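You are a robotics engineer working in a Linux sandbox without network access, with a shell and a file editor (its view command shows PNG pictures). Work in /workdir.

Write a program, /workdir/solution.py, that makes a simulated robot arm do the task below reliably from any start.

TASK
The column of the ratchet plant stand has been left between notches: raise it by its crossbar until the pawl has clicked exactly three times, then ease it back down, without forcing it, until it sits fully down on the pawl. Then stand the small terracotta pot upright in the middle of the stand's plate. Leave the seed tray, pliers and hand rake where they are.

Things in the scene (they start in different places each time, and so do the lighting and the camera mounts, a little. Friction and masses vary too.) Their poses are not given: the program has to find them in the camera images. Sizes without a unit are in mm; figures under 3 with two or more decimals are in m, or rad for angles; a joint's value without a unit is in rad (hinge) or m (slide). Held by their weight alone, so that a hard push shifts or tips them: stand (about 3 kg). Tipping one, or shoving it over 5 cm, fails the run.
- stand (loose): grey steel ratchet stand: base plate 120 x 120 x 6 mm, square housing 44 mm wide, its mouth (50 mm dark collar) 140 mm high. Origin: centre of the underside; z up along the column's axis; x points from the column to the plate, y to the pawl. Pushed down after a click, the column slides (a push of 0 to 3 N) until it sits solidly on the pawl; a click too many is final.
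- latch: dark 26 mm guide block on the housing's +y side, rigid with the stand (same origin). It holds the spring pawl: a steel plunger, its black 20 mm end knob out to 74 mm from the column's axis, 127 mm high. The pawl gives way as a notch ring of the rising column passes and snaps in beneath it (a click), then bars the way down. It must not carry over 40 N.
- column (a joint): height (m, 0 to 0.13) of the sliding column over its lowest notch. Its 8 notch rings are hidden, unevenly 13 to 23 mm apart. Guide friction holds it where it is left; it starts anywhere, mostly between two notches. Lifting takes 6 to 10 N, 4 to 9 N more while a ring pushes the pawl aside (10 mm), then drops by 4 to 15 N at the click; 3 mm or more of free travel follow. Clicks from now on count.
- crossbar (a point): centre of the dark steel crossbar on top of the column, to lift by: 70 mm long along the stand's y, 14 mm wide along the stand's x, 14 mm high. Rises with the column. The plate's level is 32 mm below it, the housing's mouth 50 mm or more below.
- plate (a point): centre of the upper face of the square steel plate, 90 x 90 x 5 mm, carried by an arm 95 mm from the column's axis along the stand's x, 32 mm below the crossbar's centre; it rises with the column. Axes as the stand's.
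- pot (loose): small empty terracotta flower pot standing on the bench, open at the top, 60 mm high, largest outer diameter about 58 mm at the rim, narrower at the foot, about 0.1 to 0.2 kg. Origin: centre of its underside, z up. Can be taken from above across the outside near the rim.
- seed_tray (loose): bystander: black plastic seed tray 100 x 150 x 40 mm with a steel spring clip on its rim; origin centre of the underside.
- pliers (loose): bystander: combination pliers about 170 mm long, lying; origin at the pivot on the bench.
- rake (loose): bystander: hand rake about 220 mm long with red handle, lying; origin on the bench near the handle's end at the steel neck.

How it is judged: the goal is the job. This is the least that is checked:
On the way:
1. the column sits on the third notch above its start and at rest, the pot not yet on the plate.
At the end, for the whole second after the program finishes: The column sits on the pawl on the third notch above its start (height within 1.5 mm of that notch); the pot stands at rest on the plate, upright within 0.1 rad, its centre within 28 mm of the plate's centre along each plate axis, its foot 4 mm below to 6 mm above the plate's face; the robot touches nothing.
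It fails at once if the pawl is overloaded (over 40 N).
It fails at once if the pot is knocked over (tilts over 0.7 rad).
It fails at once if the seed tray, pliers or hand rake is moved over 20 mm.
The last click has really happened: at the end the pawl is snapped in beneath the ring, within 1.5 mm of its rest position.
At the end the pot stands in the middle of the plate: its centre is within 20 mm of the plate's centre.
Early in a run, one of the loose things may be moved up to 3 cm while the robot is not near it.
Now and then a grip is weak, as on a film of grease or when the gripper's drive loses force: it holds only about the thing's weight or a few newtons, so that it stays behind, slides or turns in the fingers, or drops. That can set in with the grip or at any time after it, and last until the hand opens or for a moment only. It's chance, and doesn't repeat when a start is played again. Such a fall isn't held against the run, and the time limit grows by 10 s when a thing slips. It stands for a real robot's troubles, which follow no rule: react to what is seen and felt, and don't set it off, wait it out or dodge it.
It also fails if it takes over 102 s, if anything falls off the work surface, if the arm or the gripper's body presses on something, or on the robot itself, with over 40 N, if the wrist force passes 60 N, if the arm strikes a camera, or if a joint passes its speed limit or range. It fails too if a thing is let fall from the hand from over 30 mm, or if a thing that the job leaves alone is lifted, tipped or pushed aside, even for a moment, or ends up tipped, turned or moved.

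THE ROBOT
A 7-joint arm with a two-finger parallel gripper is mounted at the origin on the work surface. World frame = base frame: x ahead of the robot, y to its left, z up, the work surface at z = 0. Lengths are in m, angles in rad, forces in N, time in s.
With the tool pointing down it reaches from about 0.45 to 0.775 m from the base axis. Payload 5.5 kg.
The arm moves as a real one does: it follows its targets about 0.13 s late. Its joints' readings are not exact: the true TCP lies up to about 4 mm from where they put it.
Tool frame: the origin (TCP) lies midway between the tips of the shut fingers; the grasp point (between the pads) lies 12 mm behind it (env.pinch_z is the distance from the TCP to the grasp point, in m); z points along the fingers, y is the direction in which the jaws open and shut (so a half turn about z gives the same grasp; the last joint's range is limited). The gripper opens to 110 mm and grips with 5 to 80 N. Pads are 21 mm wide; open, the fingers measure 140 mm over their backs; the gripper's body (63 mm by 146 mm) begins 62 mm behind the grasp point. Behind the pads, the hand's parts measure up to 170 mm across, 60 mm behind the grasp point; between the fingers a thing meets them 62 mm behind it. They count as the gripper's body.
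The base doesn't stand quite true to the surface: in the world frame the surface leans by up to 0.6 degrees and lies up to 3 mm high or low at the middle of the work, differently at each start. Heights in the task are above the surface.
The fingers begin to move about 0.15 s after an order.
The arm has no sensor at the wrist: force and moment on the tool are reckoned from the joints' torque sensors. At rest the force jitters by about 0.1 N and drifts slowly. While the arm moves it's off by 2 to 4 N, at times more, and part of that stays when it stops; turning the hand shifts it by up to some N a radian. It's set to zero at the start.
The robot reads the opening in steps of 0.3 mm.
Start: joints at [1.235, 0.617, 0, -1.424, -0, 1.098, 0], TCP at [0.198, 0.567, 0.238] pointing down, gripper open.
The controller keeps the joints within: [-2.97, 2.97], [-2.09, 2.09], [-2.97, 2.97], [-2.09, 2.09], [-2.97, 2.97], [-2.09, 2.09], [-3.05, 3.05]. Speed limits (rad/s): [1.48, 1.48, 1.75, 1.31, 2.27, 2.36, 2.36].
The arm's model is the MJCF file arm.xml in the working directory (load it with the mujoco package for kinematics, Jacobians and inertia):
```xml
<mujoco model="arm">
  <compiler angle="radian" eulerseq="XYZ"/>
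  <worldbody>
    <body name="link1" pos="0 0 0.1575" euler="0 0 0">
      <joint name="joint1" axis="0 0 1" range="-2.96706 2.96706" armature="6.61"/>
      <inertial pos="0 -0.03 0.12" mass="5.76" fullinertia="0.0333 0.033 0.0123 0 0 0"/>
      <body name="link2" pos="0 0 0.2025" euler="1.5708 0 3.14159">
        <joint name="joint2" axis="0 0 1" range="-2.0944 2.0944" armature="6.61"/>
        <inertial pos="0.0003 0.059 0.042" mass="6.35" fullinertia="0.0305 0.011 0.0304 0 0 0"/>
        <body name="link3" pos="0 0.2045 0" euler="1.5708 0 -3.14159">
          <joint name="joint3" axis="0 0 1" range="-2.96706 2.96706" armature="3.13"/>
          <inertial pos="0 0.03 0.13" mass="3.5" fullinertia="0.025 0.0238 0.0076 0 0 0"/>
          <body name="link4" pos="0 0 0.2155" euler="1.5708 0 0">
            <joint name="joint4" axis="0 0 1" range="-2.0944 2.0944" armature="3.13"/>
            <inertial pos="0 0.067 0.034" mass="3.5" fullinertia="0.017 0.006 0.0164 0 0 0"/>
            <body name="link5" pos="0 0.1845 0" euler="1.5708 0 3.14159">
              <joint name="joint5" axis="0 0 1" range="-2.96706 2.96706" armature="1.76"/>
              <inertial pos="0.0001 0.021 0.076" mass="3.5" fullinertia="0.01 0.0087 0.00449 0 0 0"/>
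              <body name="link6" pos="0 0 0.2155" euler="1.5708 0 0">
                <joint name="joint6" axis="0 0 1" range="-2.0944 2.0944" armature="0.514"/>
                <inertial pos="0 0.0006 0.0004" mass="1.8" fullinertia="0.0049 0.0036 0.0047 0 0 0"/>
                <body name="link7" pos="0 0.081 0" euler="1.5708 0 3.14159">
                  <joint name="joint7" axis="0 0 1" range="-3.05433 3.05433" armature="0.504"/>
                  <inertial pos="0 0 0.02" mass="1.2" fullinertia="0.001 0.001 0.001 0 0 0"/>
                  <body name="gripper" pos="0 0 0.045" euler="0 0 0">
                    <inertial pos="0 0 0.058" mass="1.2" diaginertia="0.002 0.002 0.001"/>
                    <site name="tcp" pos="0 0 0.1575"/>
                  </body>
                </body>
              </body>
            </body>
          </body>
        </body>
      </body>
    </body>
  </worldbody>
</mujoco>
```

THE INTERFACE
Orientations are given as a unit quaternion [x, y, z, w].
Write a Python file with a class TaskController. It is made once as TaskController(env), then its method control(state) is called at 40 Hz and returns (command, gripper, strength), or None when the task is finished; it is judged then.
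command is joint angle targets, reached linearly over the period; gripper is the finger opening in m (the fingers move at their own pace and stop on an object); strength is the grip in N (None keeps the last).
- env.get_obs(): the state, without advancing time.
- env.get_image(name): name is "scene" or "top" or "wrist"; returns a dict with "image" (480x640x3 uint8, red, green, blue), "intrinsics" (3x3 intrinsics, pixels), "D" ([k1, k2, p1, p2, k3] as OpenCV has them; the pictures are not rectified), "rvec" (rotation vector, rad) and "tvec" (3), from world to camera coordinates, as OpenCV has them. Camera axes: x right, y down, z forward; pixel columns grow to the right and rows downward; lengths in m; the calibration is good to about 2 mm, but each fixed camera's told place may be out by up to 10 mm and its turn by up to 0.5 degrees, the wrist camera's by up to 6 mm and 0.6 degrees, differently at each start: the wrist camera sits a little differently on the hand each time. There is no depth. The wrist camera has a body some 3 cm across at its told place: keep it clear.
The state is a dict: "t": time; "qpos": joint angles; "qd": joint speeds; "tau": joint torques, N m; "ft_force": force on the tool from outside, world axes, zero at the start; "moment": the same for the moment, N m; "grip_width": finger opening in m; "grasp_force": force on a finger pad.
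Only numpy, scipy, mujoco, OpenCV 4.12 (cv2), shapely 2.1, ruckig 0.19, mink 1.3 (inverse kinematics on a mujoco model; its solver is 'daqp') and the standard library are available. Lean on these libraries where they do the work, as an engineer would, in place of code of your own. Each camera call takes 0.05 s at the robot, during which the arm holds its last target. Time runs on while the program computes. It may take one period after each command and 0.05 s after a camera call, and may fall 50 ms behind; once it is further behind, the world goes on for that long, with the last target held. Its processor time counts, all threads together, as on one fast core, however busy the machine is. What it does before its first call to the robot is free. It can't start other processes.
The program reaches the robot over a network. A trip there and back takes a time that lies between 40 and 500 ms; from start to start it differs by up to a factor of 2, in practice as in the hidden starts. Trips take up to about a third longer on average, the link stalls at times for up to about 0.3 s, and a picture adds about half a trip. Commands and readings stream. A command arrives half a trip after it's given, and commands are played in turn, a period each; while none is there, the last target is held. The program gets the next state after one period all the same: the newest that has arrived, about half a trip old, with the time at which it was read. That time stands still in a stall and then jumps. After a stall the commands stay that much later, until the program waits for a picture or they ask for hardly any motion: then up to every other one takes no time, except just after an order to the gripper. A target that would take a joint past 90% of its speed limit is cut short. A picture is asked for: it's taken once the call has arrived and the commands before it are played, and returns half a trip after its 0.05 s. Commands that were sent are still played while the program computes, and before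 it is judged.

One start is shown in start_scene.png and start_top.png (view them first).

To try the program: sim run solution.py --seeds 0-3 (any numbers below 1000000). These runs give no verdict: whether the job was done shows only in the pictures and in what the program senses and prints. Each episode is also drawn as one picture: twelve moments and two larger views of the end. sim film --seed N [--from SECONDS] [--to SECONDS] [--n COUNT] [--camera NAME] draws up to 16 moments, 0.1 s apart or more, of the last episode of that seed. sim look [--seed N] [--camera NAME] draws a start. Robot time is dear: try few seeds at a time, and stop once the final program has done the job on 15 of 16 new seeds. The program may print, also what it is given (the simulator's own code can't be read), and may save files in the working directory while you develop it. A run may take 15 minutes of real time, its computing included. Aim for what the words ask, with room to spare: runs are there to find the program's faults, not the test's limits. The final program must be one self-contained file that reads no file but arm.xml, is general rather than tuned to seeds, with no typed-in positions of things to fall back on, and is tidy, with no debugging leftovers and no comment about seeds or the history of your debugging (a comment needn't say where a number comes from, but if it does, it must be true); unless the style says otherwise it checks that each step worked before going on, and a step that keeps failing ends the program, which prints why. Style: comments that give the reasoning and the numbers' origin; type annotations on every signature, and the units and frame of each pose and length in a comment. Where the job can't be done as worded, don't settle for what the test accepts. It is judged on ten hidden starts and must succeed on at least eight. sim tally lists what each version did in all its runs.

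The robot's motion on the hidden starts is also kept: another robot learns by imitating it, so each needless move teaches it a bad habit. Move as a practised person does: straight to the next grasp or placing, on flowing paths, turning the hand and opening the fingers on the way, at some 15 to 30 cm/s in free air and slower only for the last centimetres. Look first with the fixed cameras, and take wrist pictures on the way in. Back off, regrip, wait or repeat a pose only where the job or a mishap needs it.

View /workdir/start_scene.png

View /workdir/start_top.png

```bash
cd /workdir; ls -la; sim --help; sim run --help; sim look --help; sim film --help; nproc; python -V
```

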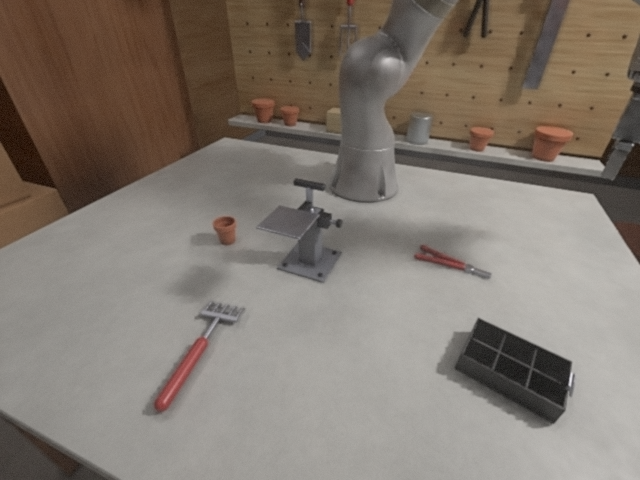

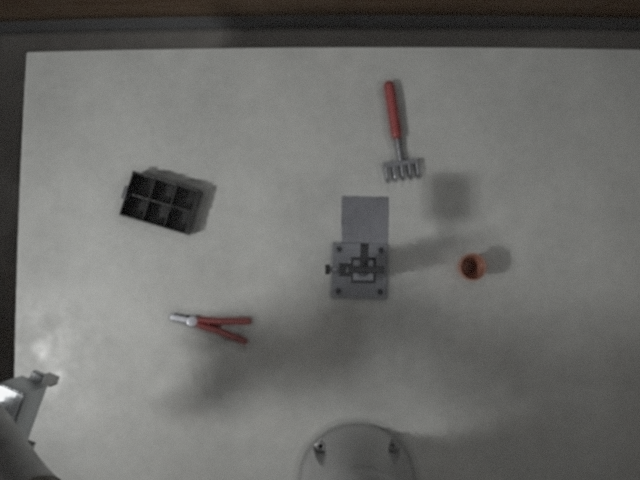

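```text
total 752
drwxr-xr-x  3 agent agent   4096 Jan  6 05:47 .
drwxr-xr-x 23 root  root    4096 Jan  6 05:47 ..
-rw-r--r--  1 agent agent   2241 Jan  1  1970 arm.xml
drwxr-xr-x  2 agent agent   4096 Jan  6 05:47 pics
-rw-r--r--  1 agent agent 385352 Jan  1  1970 start_scene.png
-rw-r--r--  1 agent agent 362638 Jan  1  1970 start_top.png
usage: sim [-h] {run,look,film,tally} ...

positional arguments:
  {run,look,film,tally}

options:
  -h, --help            show this help message and exit
usage: sim run [-h] [--seeds SEEDS] [--film] program

positional arguments:
  program

options:
  -h, --help     show this help message and exit
  --seeds SEEDS
  --film
usage: sim look [-h] [--seed SEED] [--camera CAMERA]

options:
  -h, --help       show this help message and exit
  --seed SEED
  --camera CAMERA
usage: sim film [-h] [--seed SEED] [--from START] [--to STOP] [--n N]
                [--camera CAMERA]

options:
  -h, --help       show this help message and exit
  --seed SEED
  --from START
  --to STOP
  --n N
  --camera CAMERA
4
Python 3.13.15
```

```bash
cd /workdir; for s in 1 2 3 4 5 6; do sim look --seed $s --camera top; sim look --seed $s --camera scene; done; sim look --seed 1 --camera wrist; ls pics; sim tally
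```

```text
picture: /workdir/pics/look_1.png
picture: /workdir/pics/look_2.png
picture: /workdir/pics/look_3.png
picture: /workdir/pics/look_4.png
picture: /workdir/pics/look_5.png
picture: /workdir/pics/look_6.png
picture: /workdir/pics/look_7.png
picture: /workdir/pics/look_8.png
picture: /workdir/pics/look_9.png
picture: /workdir/pics/look_10.png
picture: /workdir/pics/look_11.png
picture: /workdir/pics/look_12.png
picture: /workdir/pics/look_13.png
look_1.png
look_10.png
look_11.png
look_12.png
look_13.png
look_2.png
look_3.png
look_4.png
look_5.png
look_6.png
look_7.png
look_8.png
look_9.png
no runs yet
```

```bash
cd /workdir; python -c "
import cv2,numpy as np
I=[cv2.imread(f'pics/look_{i}.png') for i in range(1,14)]
print([i.shape for i in I])
cv2.imwrite('pics/a.png',np.vstack([np.hstack(I[0:6:2]),np.hstack(I[6:12:2])]))
cv2.imwrite('pics/b.png',np.vstack([np.hstack(I[1:6:2]),np.hstack(I[7:12:2])]))
"
```

View /workdir/pics/a.png

View /workdir/pics/b.png

View /workdir/pics/look_13.png

```text
[(480, 640, 3), (480, 640, 3), (480, 640, 3), (480, 640, 3), (480, 640, 3), (480, 640, 3), (480, 640, 3), (480, 640, 3), (480, 640, 3), (480, 640, 3), (480, 640, 3), (480, 640, 3), (480, 640, 3)]
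```

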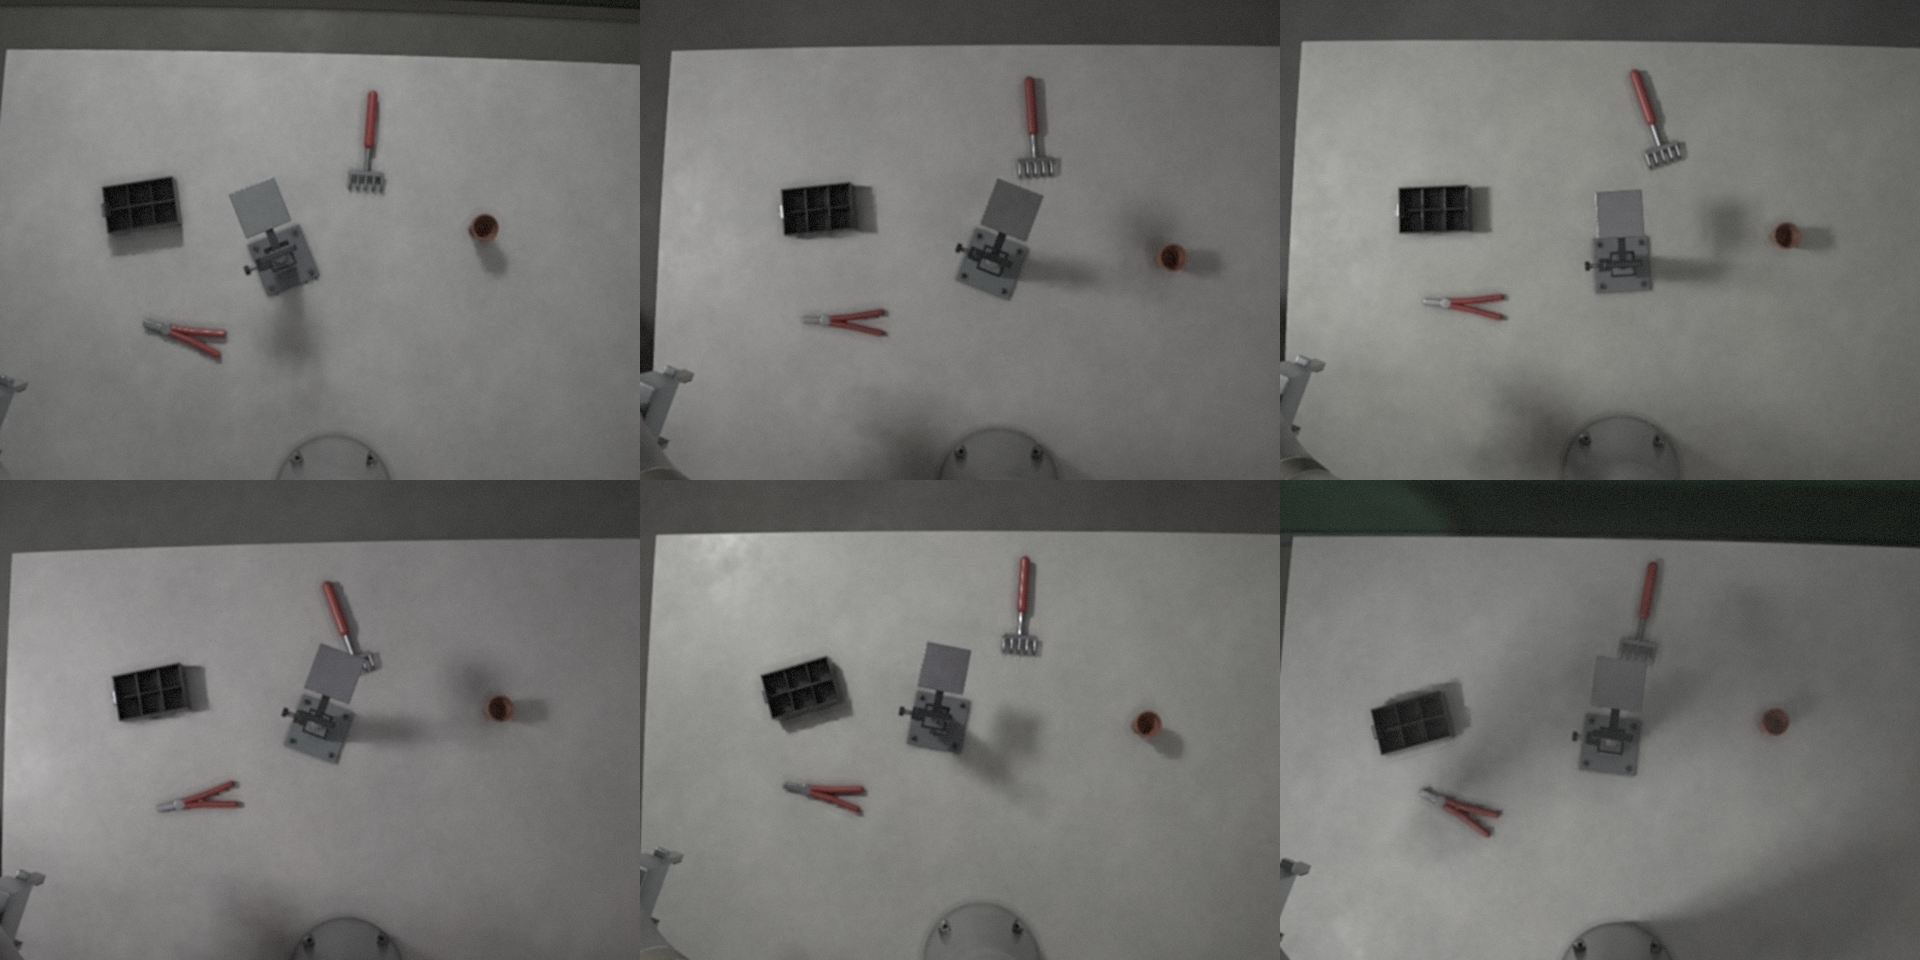

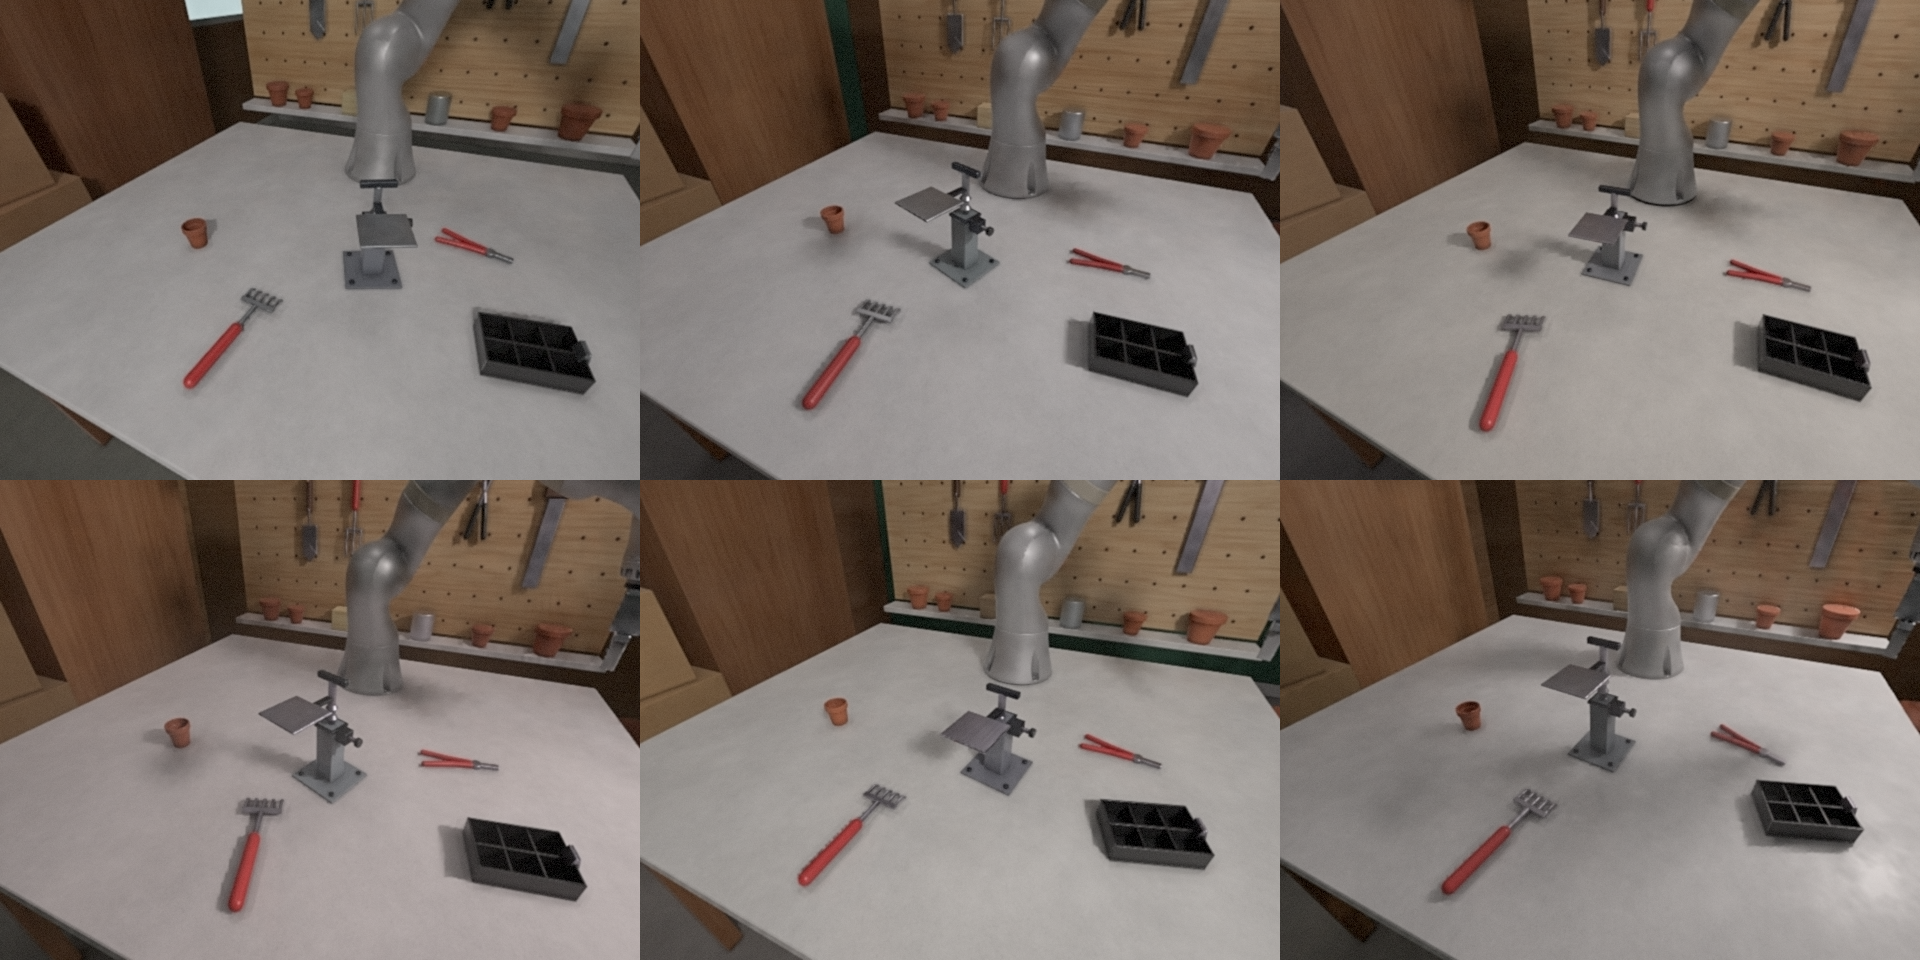

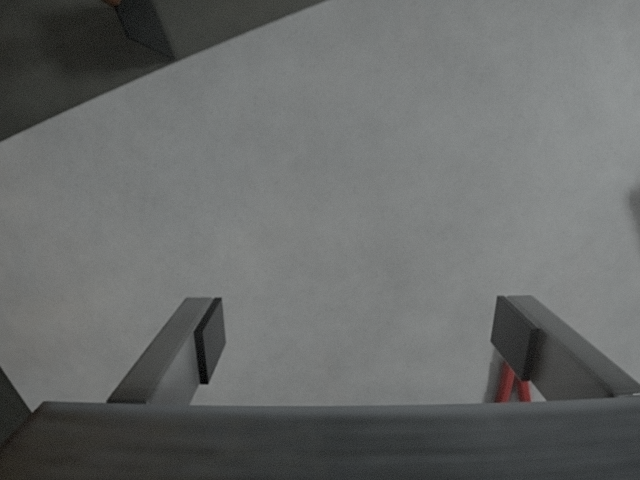

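```bash
cd /workdir; mkdir -p data; cat > probe0.py <<'E'
import pickle, time, numpy as np
class TaskController:
    def __init__(s, env):
        s.env=env; s.n=0
    def control(s, st):
        d={'st':st}
        for c in ('top','scene','wrist'):
            d[c]=s.env.get_image(c); print(c, s.env.get_obs()['t'])
        f='data/s_%d.pkl'%int(d['top']['image'].sum()%100000)
        pickle.dump(d,open(f,'wb')); print(f, s.env.pinch_z, [a for a in dir(s.env) if a[0]!='_'])
        return None
E
sim run probe0.py --seeds 0-7; ls data; python -c "
import pickle,glob,cv2,numpy as np,mujoco
np.set_printoptions(precision=4,suppress=True)
m=mujoco.MjModel.from_xml_path('arm.xml');D=mujoco.MjData(m)
for f in glob.glob('data/s_*')[:3]:
  d=pickle.load(open(f,'rb'));print(d['st'])
  D.qpos[:]=d['st']['qpos'];mujoco.mj_forward(m,D);p=D.site_xpos[0];Rt=D.site_xmat[0].reshape(3,3);print(p,Rt)
  for c in ('top','scene','wrist'):
    R=cv2.Rodrigues(np.array(d[c]['rvec']))[0];C=-R.T@d[c]['tvec'];print(c,d[c].keys(),C,R[2],np.ravel(d[c]['intrinsics']),d[c]['D'])
  print(Rt.T@(C-p),Rt.T@R.T)
"
```

```text
seed 0: ran (2.04 s)
  peaks (forces smoothed over 0.04 s; joint_speed as a share of its limit): {'wrist_N': 0.03, 'joint_speed': 0.0}
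  printed:
    top 0.175
    scene 0.4417
    wrist 0.675
    data/s_47875.pkl 0.0125 ['PlanningError', 'get_image', 'get_obs', 'pinch_z']
seed 1: ran (1.87 s)
  peaks (forces smoothed over 0.04 s; joint_speed as a share of its limit): {'wrist_N': 0.03, 'joint_speed': 0.0}
  printed:
    top 0.1417
    scene 0.325
    wrist 0.525
    data/s_81489.pkl 0.0125 ['PlanningError', 'get_image', 'get_obs', 'pinch_z']
seed 2: ran (2.02 s)
  peaks (forces smoothed over 0.04 s; joint_speed as a share of its limit): {'wrist_N': 0.03, 'joint_speed': 0.0}
  printed:
    top 0.2417
    scene 0.45
    wrist 0.6583
    data/s_73186.pkl 0.0125 ['PlanningError', 'get_image', 'get_obs', 'pinch_z']
seed 3: ran (2.03 s)
  peaks (forces smoothed over 0.04 s; joint_speed as a share of its limit): {'wrist_N': 0.02, 'joint_speed': 0.0}
  printed:
    top 0.1667
    scene 0.4083
    wrist 0.675
    data/s_66795.pkl 0.0125 ['PlanningError', 'get_image', 'get_obs', 'pinch_z']
seed 4: ran (1.99 s)
  peaks (forces smoothed over 0.04 s; joint_speed as a share of its limit): {'wrist_N': 0.02, 'joint_speed': 0.0}
  printed:
    top 0.1833
    scene 0.3917
    wrist 0.625
    data/s_53298.pkl 0.0125 ['PlanningError', 'get_image', 'get_obs', 'pinch_z']
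seed 5: ran (2.08 s)
  peaks (forces smoothed over 0.04 s; joint_speed as a share of its limit): {'wrist_N': 0.03, 'joint_speed': 0.0}
  printed:
    top 0.1167
    scene 0.5167
    wrist 0.725
    data/s_64874.pkl 0.0125 ['PlanningError', 'get_image', 'get_obs', 'pinch_z']
seed 6: ran (2.06 s)
  peaks (forces smoothed over 0.04 s; joint_speed as a share of its limit): {'wrist_N': 0.04, 'joint_speed': 0.0}
  printed:
    top 0.175
    scene 0.4333
    wrist 0.6917
    data/s_75061.pkl 0.0125 ['PlanningError', 'get_image', 'get_obs', 'pinch_z']
seed 7: ran (1.89 s)
  peaks (forces smoothed over 0.04 s; joint_speed as a share of its limit): {'wrist_N': 0.02, 'joint_speed': 0.0}
  printed:
    top 0.1333
    scene 0.3417
    wrist 0.55
    data/s_14775.pkl 0.0125 ['PlanningError', 'get_image', 'get_obs', 'pinch_z']
8 run
s_14775.pkl
s_47875.pkl
s_53298.pkl
s_64874.pkl
s_66795.pkl
s_73186.pkl
s_75061.pkl
s_81489.pkl
{'t': 0.0, 'qpos': array([ 1.235 ,  0.6173,  0.    , -1.4244, -0.    ,  1.0983,  0.    ]), 'qd': array([ 0.0019,  0.0011,  0.0019, -0.0023,  0.0016,  0.0011,  0.0004]), 'tau': array([ -0.0809, -60.3209,  -0.4954,  24.6888,  -0.6261,  -0.001 ,
        -0.0056]), 'ft_force': array([0., 0., 0.]), 'moment': array([ 0.0011,  0.0056, -0.003 ]), 'grasp_force': 0.0, 'grip_width': 0.11055799999999999}
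[0.1977 0.5665 0.2375] [[-0.3295 -0.9441  0.0005]
 [-0.9441  0.3295  0.0015]
 [-0.0016  0.     -1.    ]]
top dict_keys(['image', 'intrinsics', 'D', 'rvec', 'tvec']) [0.4145 0.0178 1.2649] [ 0.1029  0.0387 -0.9939] [592.5153   0.     327.6525   0.     592.5153 227.8557   0.       0.
   1.    ] [-0.0706  0.      0.      0.      0.    ]
scene dict_keys(['image', 'intrinsics', 'D', 'rvec', 'tvec']) [0.9927 0.2334 0.4946] [-0.7506 -0.3025 -0.5875] [322.4155   0.     324.3666   0.     322.4155 235.4608   0.       0.
   1.    ] [-0.0047  0.      0.      0.      0.    ]
wrist dict_keys(['image', 'intrinsics', 'D', 'rvec', 'tvec']) [0.2028 0.6413 0.374 ] [-0.0934 -0.2685 -0.9587] [377.4239   0.     321.2164   0.     377.4239 237.6977   0.       0.
   1.    ] [-0.0589  0.      0.      0.      0.    ]
[-0.0725  0.0199 -0.1364] [[ 0.001   0.9583  0.2858]
 [-1.      0.0011 -0.0003]
 [-0.0006 -0.2858  0.9583]]
{'t': 0.0, 'qpos': array([ 1.235 ,  0.6173,  0.    , -1.4244,  0.    ,  1.0983, -0.    ]), 'qd': array([-0.001 , -0.0016, -0.0013,  0.0005,  0.0012,  0.0001,  0.0001]), 'tau': array([ -0.3321, -59.9784,  -0.6129,  24.8658,  -0.6598,   0.0081,
        -0.014 ]), 'ft_force': array([0., 0., 0.]), 'moment': array([ 0.0111, -0.008 ,  0.0119]), 'grasp_force': 0.0, 'grip_width': 0.11055799999999999}
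[0.1977 0.5665 0.2375] [[-0.3295 -0.9441  0.0005]
 [-0.9441  0.3295  0.0015]
 [-0.0016  0.     -1.    ]]
top dict_keys(['image', 'intrinsics', 'D', 'rvec', 'tvec']) [0.4404 0.0297 1.2858] [ 0.0955 -0.0012 -0.9954] [592.5153   0.     327.6525   0.     592.5153 227.8557   0.       0.
   1.    ] [-0.0706  0.      0.      0.      0.    ]
scene dict_keys(['image', 'intrinsics', 'D', 'rvec', 'tvec']) [1.0378 0.2278 0.4914] [-0.8042 -0.3033 -0.5111] [322.4155   0.     324.3666   0.     322.4155 235.4608   0.       0.
   1.    ] [-0.0047  0.      0.      0.      0.    ]
wrist dict_keys(['image', 'intrinsics', 'D', 'rvec', 'tvec']) [0.2028 0.6413 0.374 ] [-0.0934 -0.2685 -0.9587] [377.4239   0.     321.2164   0.     377.4239 237.6977   0.       0.
   1.    ] [-0.0589  0.      0.      0.      0.    ]
[-0.0725  0.0199 -0.1364] [[ 0.001   0.9583  0.2859]
 [-1.      0.0011 -0.0003]
 [-0.0006 -0.2858  0.9583]]
{'t': 0.0, 'qpos': array([ 1.235 ,  0.6173,  0.    , -1.4244, -0.    ,  1.0983, -0.    ]), 'qd': array([ 0.0001, -0.0018, -0.0007,  0.0013,  0.0007,  0.0008,  0.0006]), 'tau': array([ -0.4424, -60.0202,  -0.6513,  24.8201,  -0.6873,  -0.0099,
         0.0072]), 'ft_force': array([0., 0., 0.]), 'moment': array([0.0049, 0.0018, 0.0023]), 'grasp_force': 0.0, 'grip_width': 0.11055799999999999}
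[0.1977 0.5665 0.2375] [[-0.3295 -0.9441  0.0005]
 [-0.9441  0.3295  0.0015]
 [-0.0016  0.     -1.    ]]
top dict_keys(['image', 'intrinsics', 'D', 'rvec', 'tvec']) [0.4203 0.0386 1.2639] [ 0.1149 -0.011  -0.9933] [592.5153   0.     327.6525   0.     592.5153 227.8557   0.       0.
   1.    ] [-0.0706  0.      0.      0.      0.    ]
scene dict_keys(['image', 'intrinsics', 'D', 'rvec', 'tvec']) [1.0289 0.2378 0.5061] [-0.7604 -0.3035 -0.5741] [322.4155   0.     324.3666   0.     322.4155 235.4608   0.       0.
   1.    ] [-0.0047  0.      0.      0.      0.    ]
wrist dict_keys(['image', 'intrinsics', 'D', 'rvec', 'tvec']) [0.2028 0.6413 0.374 ] [-0.0934 -0.2685 -0.9587] [377.4239   0.     321.2164   0.     377.4239 237.6977   0.       0.
   1.    ] [-0.0589  0.      0.      0.      0.    ]
[-0.0725  0.0199 -0.1364] [[ 0.001   0.9583  0.2858]
 [-1.      0.0011 -0.0003]
 [-0.0006 -0.2858  0.9583]]
```

```bash
cd /workdir; i=0; for n in 47875 81489 73186 66795 53298 64874 75061 14775; do mv data/s_$n.pkl data/s$i.pkl; i=$((i+1)); done; python -c "
import pickle,cv2,numpy as np
rows=[]
for c,(x,y) in (('scene',(330,225)),('top',(320,240))):
  r=[]
  for i in (0,2,4,5):
    d=pickle.load(open(f'data/s{i}.pkl','rb'))
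    im=d[c]['image'][y-90:y+100,x-75:x+75,::-1]
    r.append(cv2.convertScaleAbs(cv2.resize(im,None,fx=3.3,fy=3.3,interpolation=cv2.INTER_CUBIC),alpha=1.4))
  rows.append(np.hstack(r))
cv2.imwrite('pics/a.png',np.vstack(rows))
"
```

View /workdir/pics/a.png

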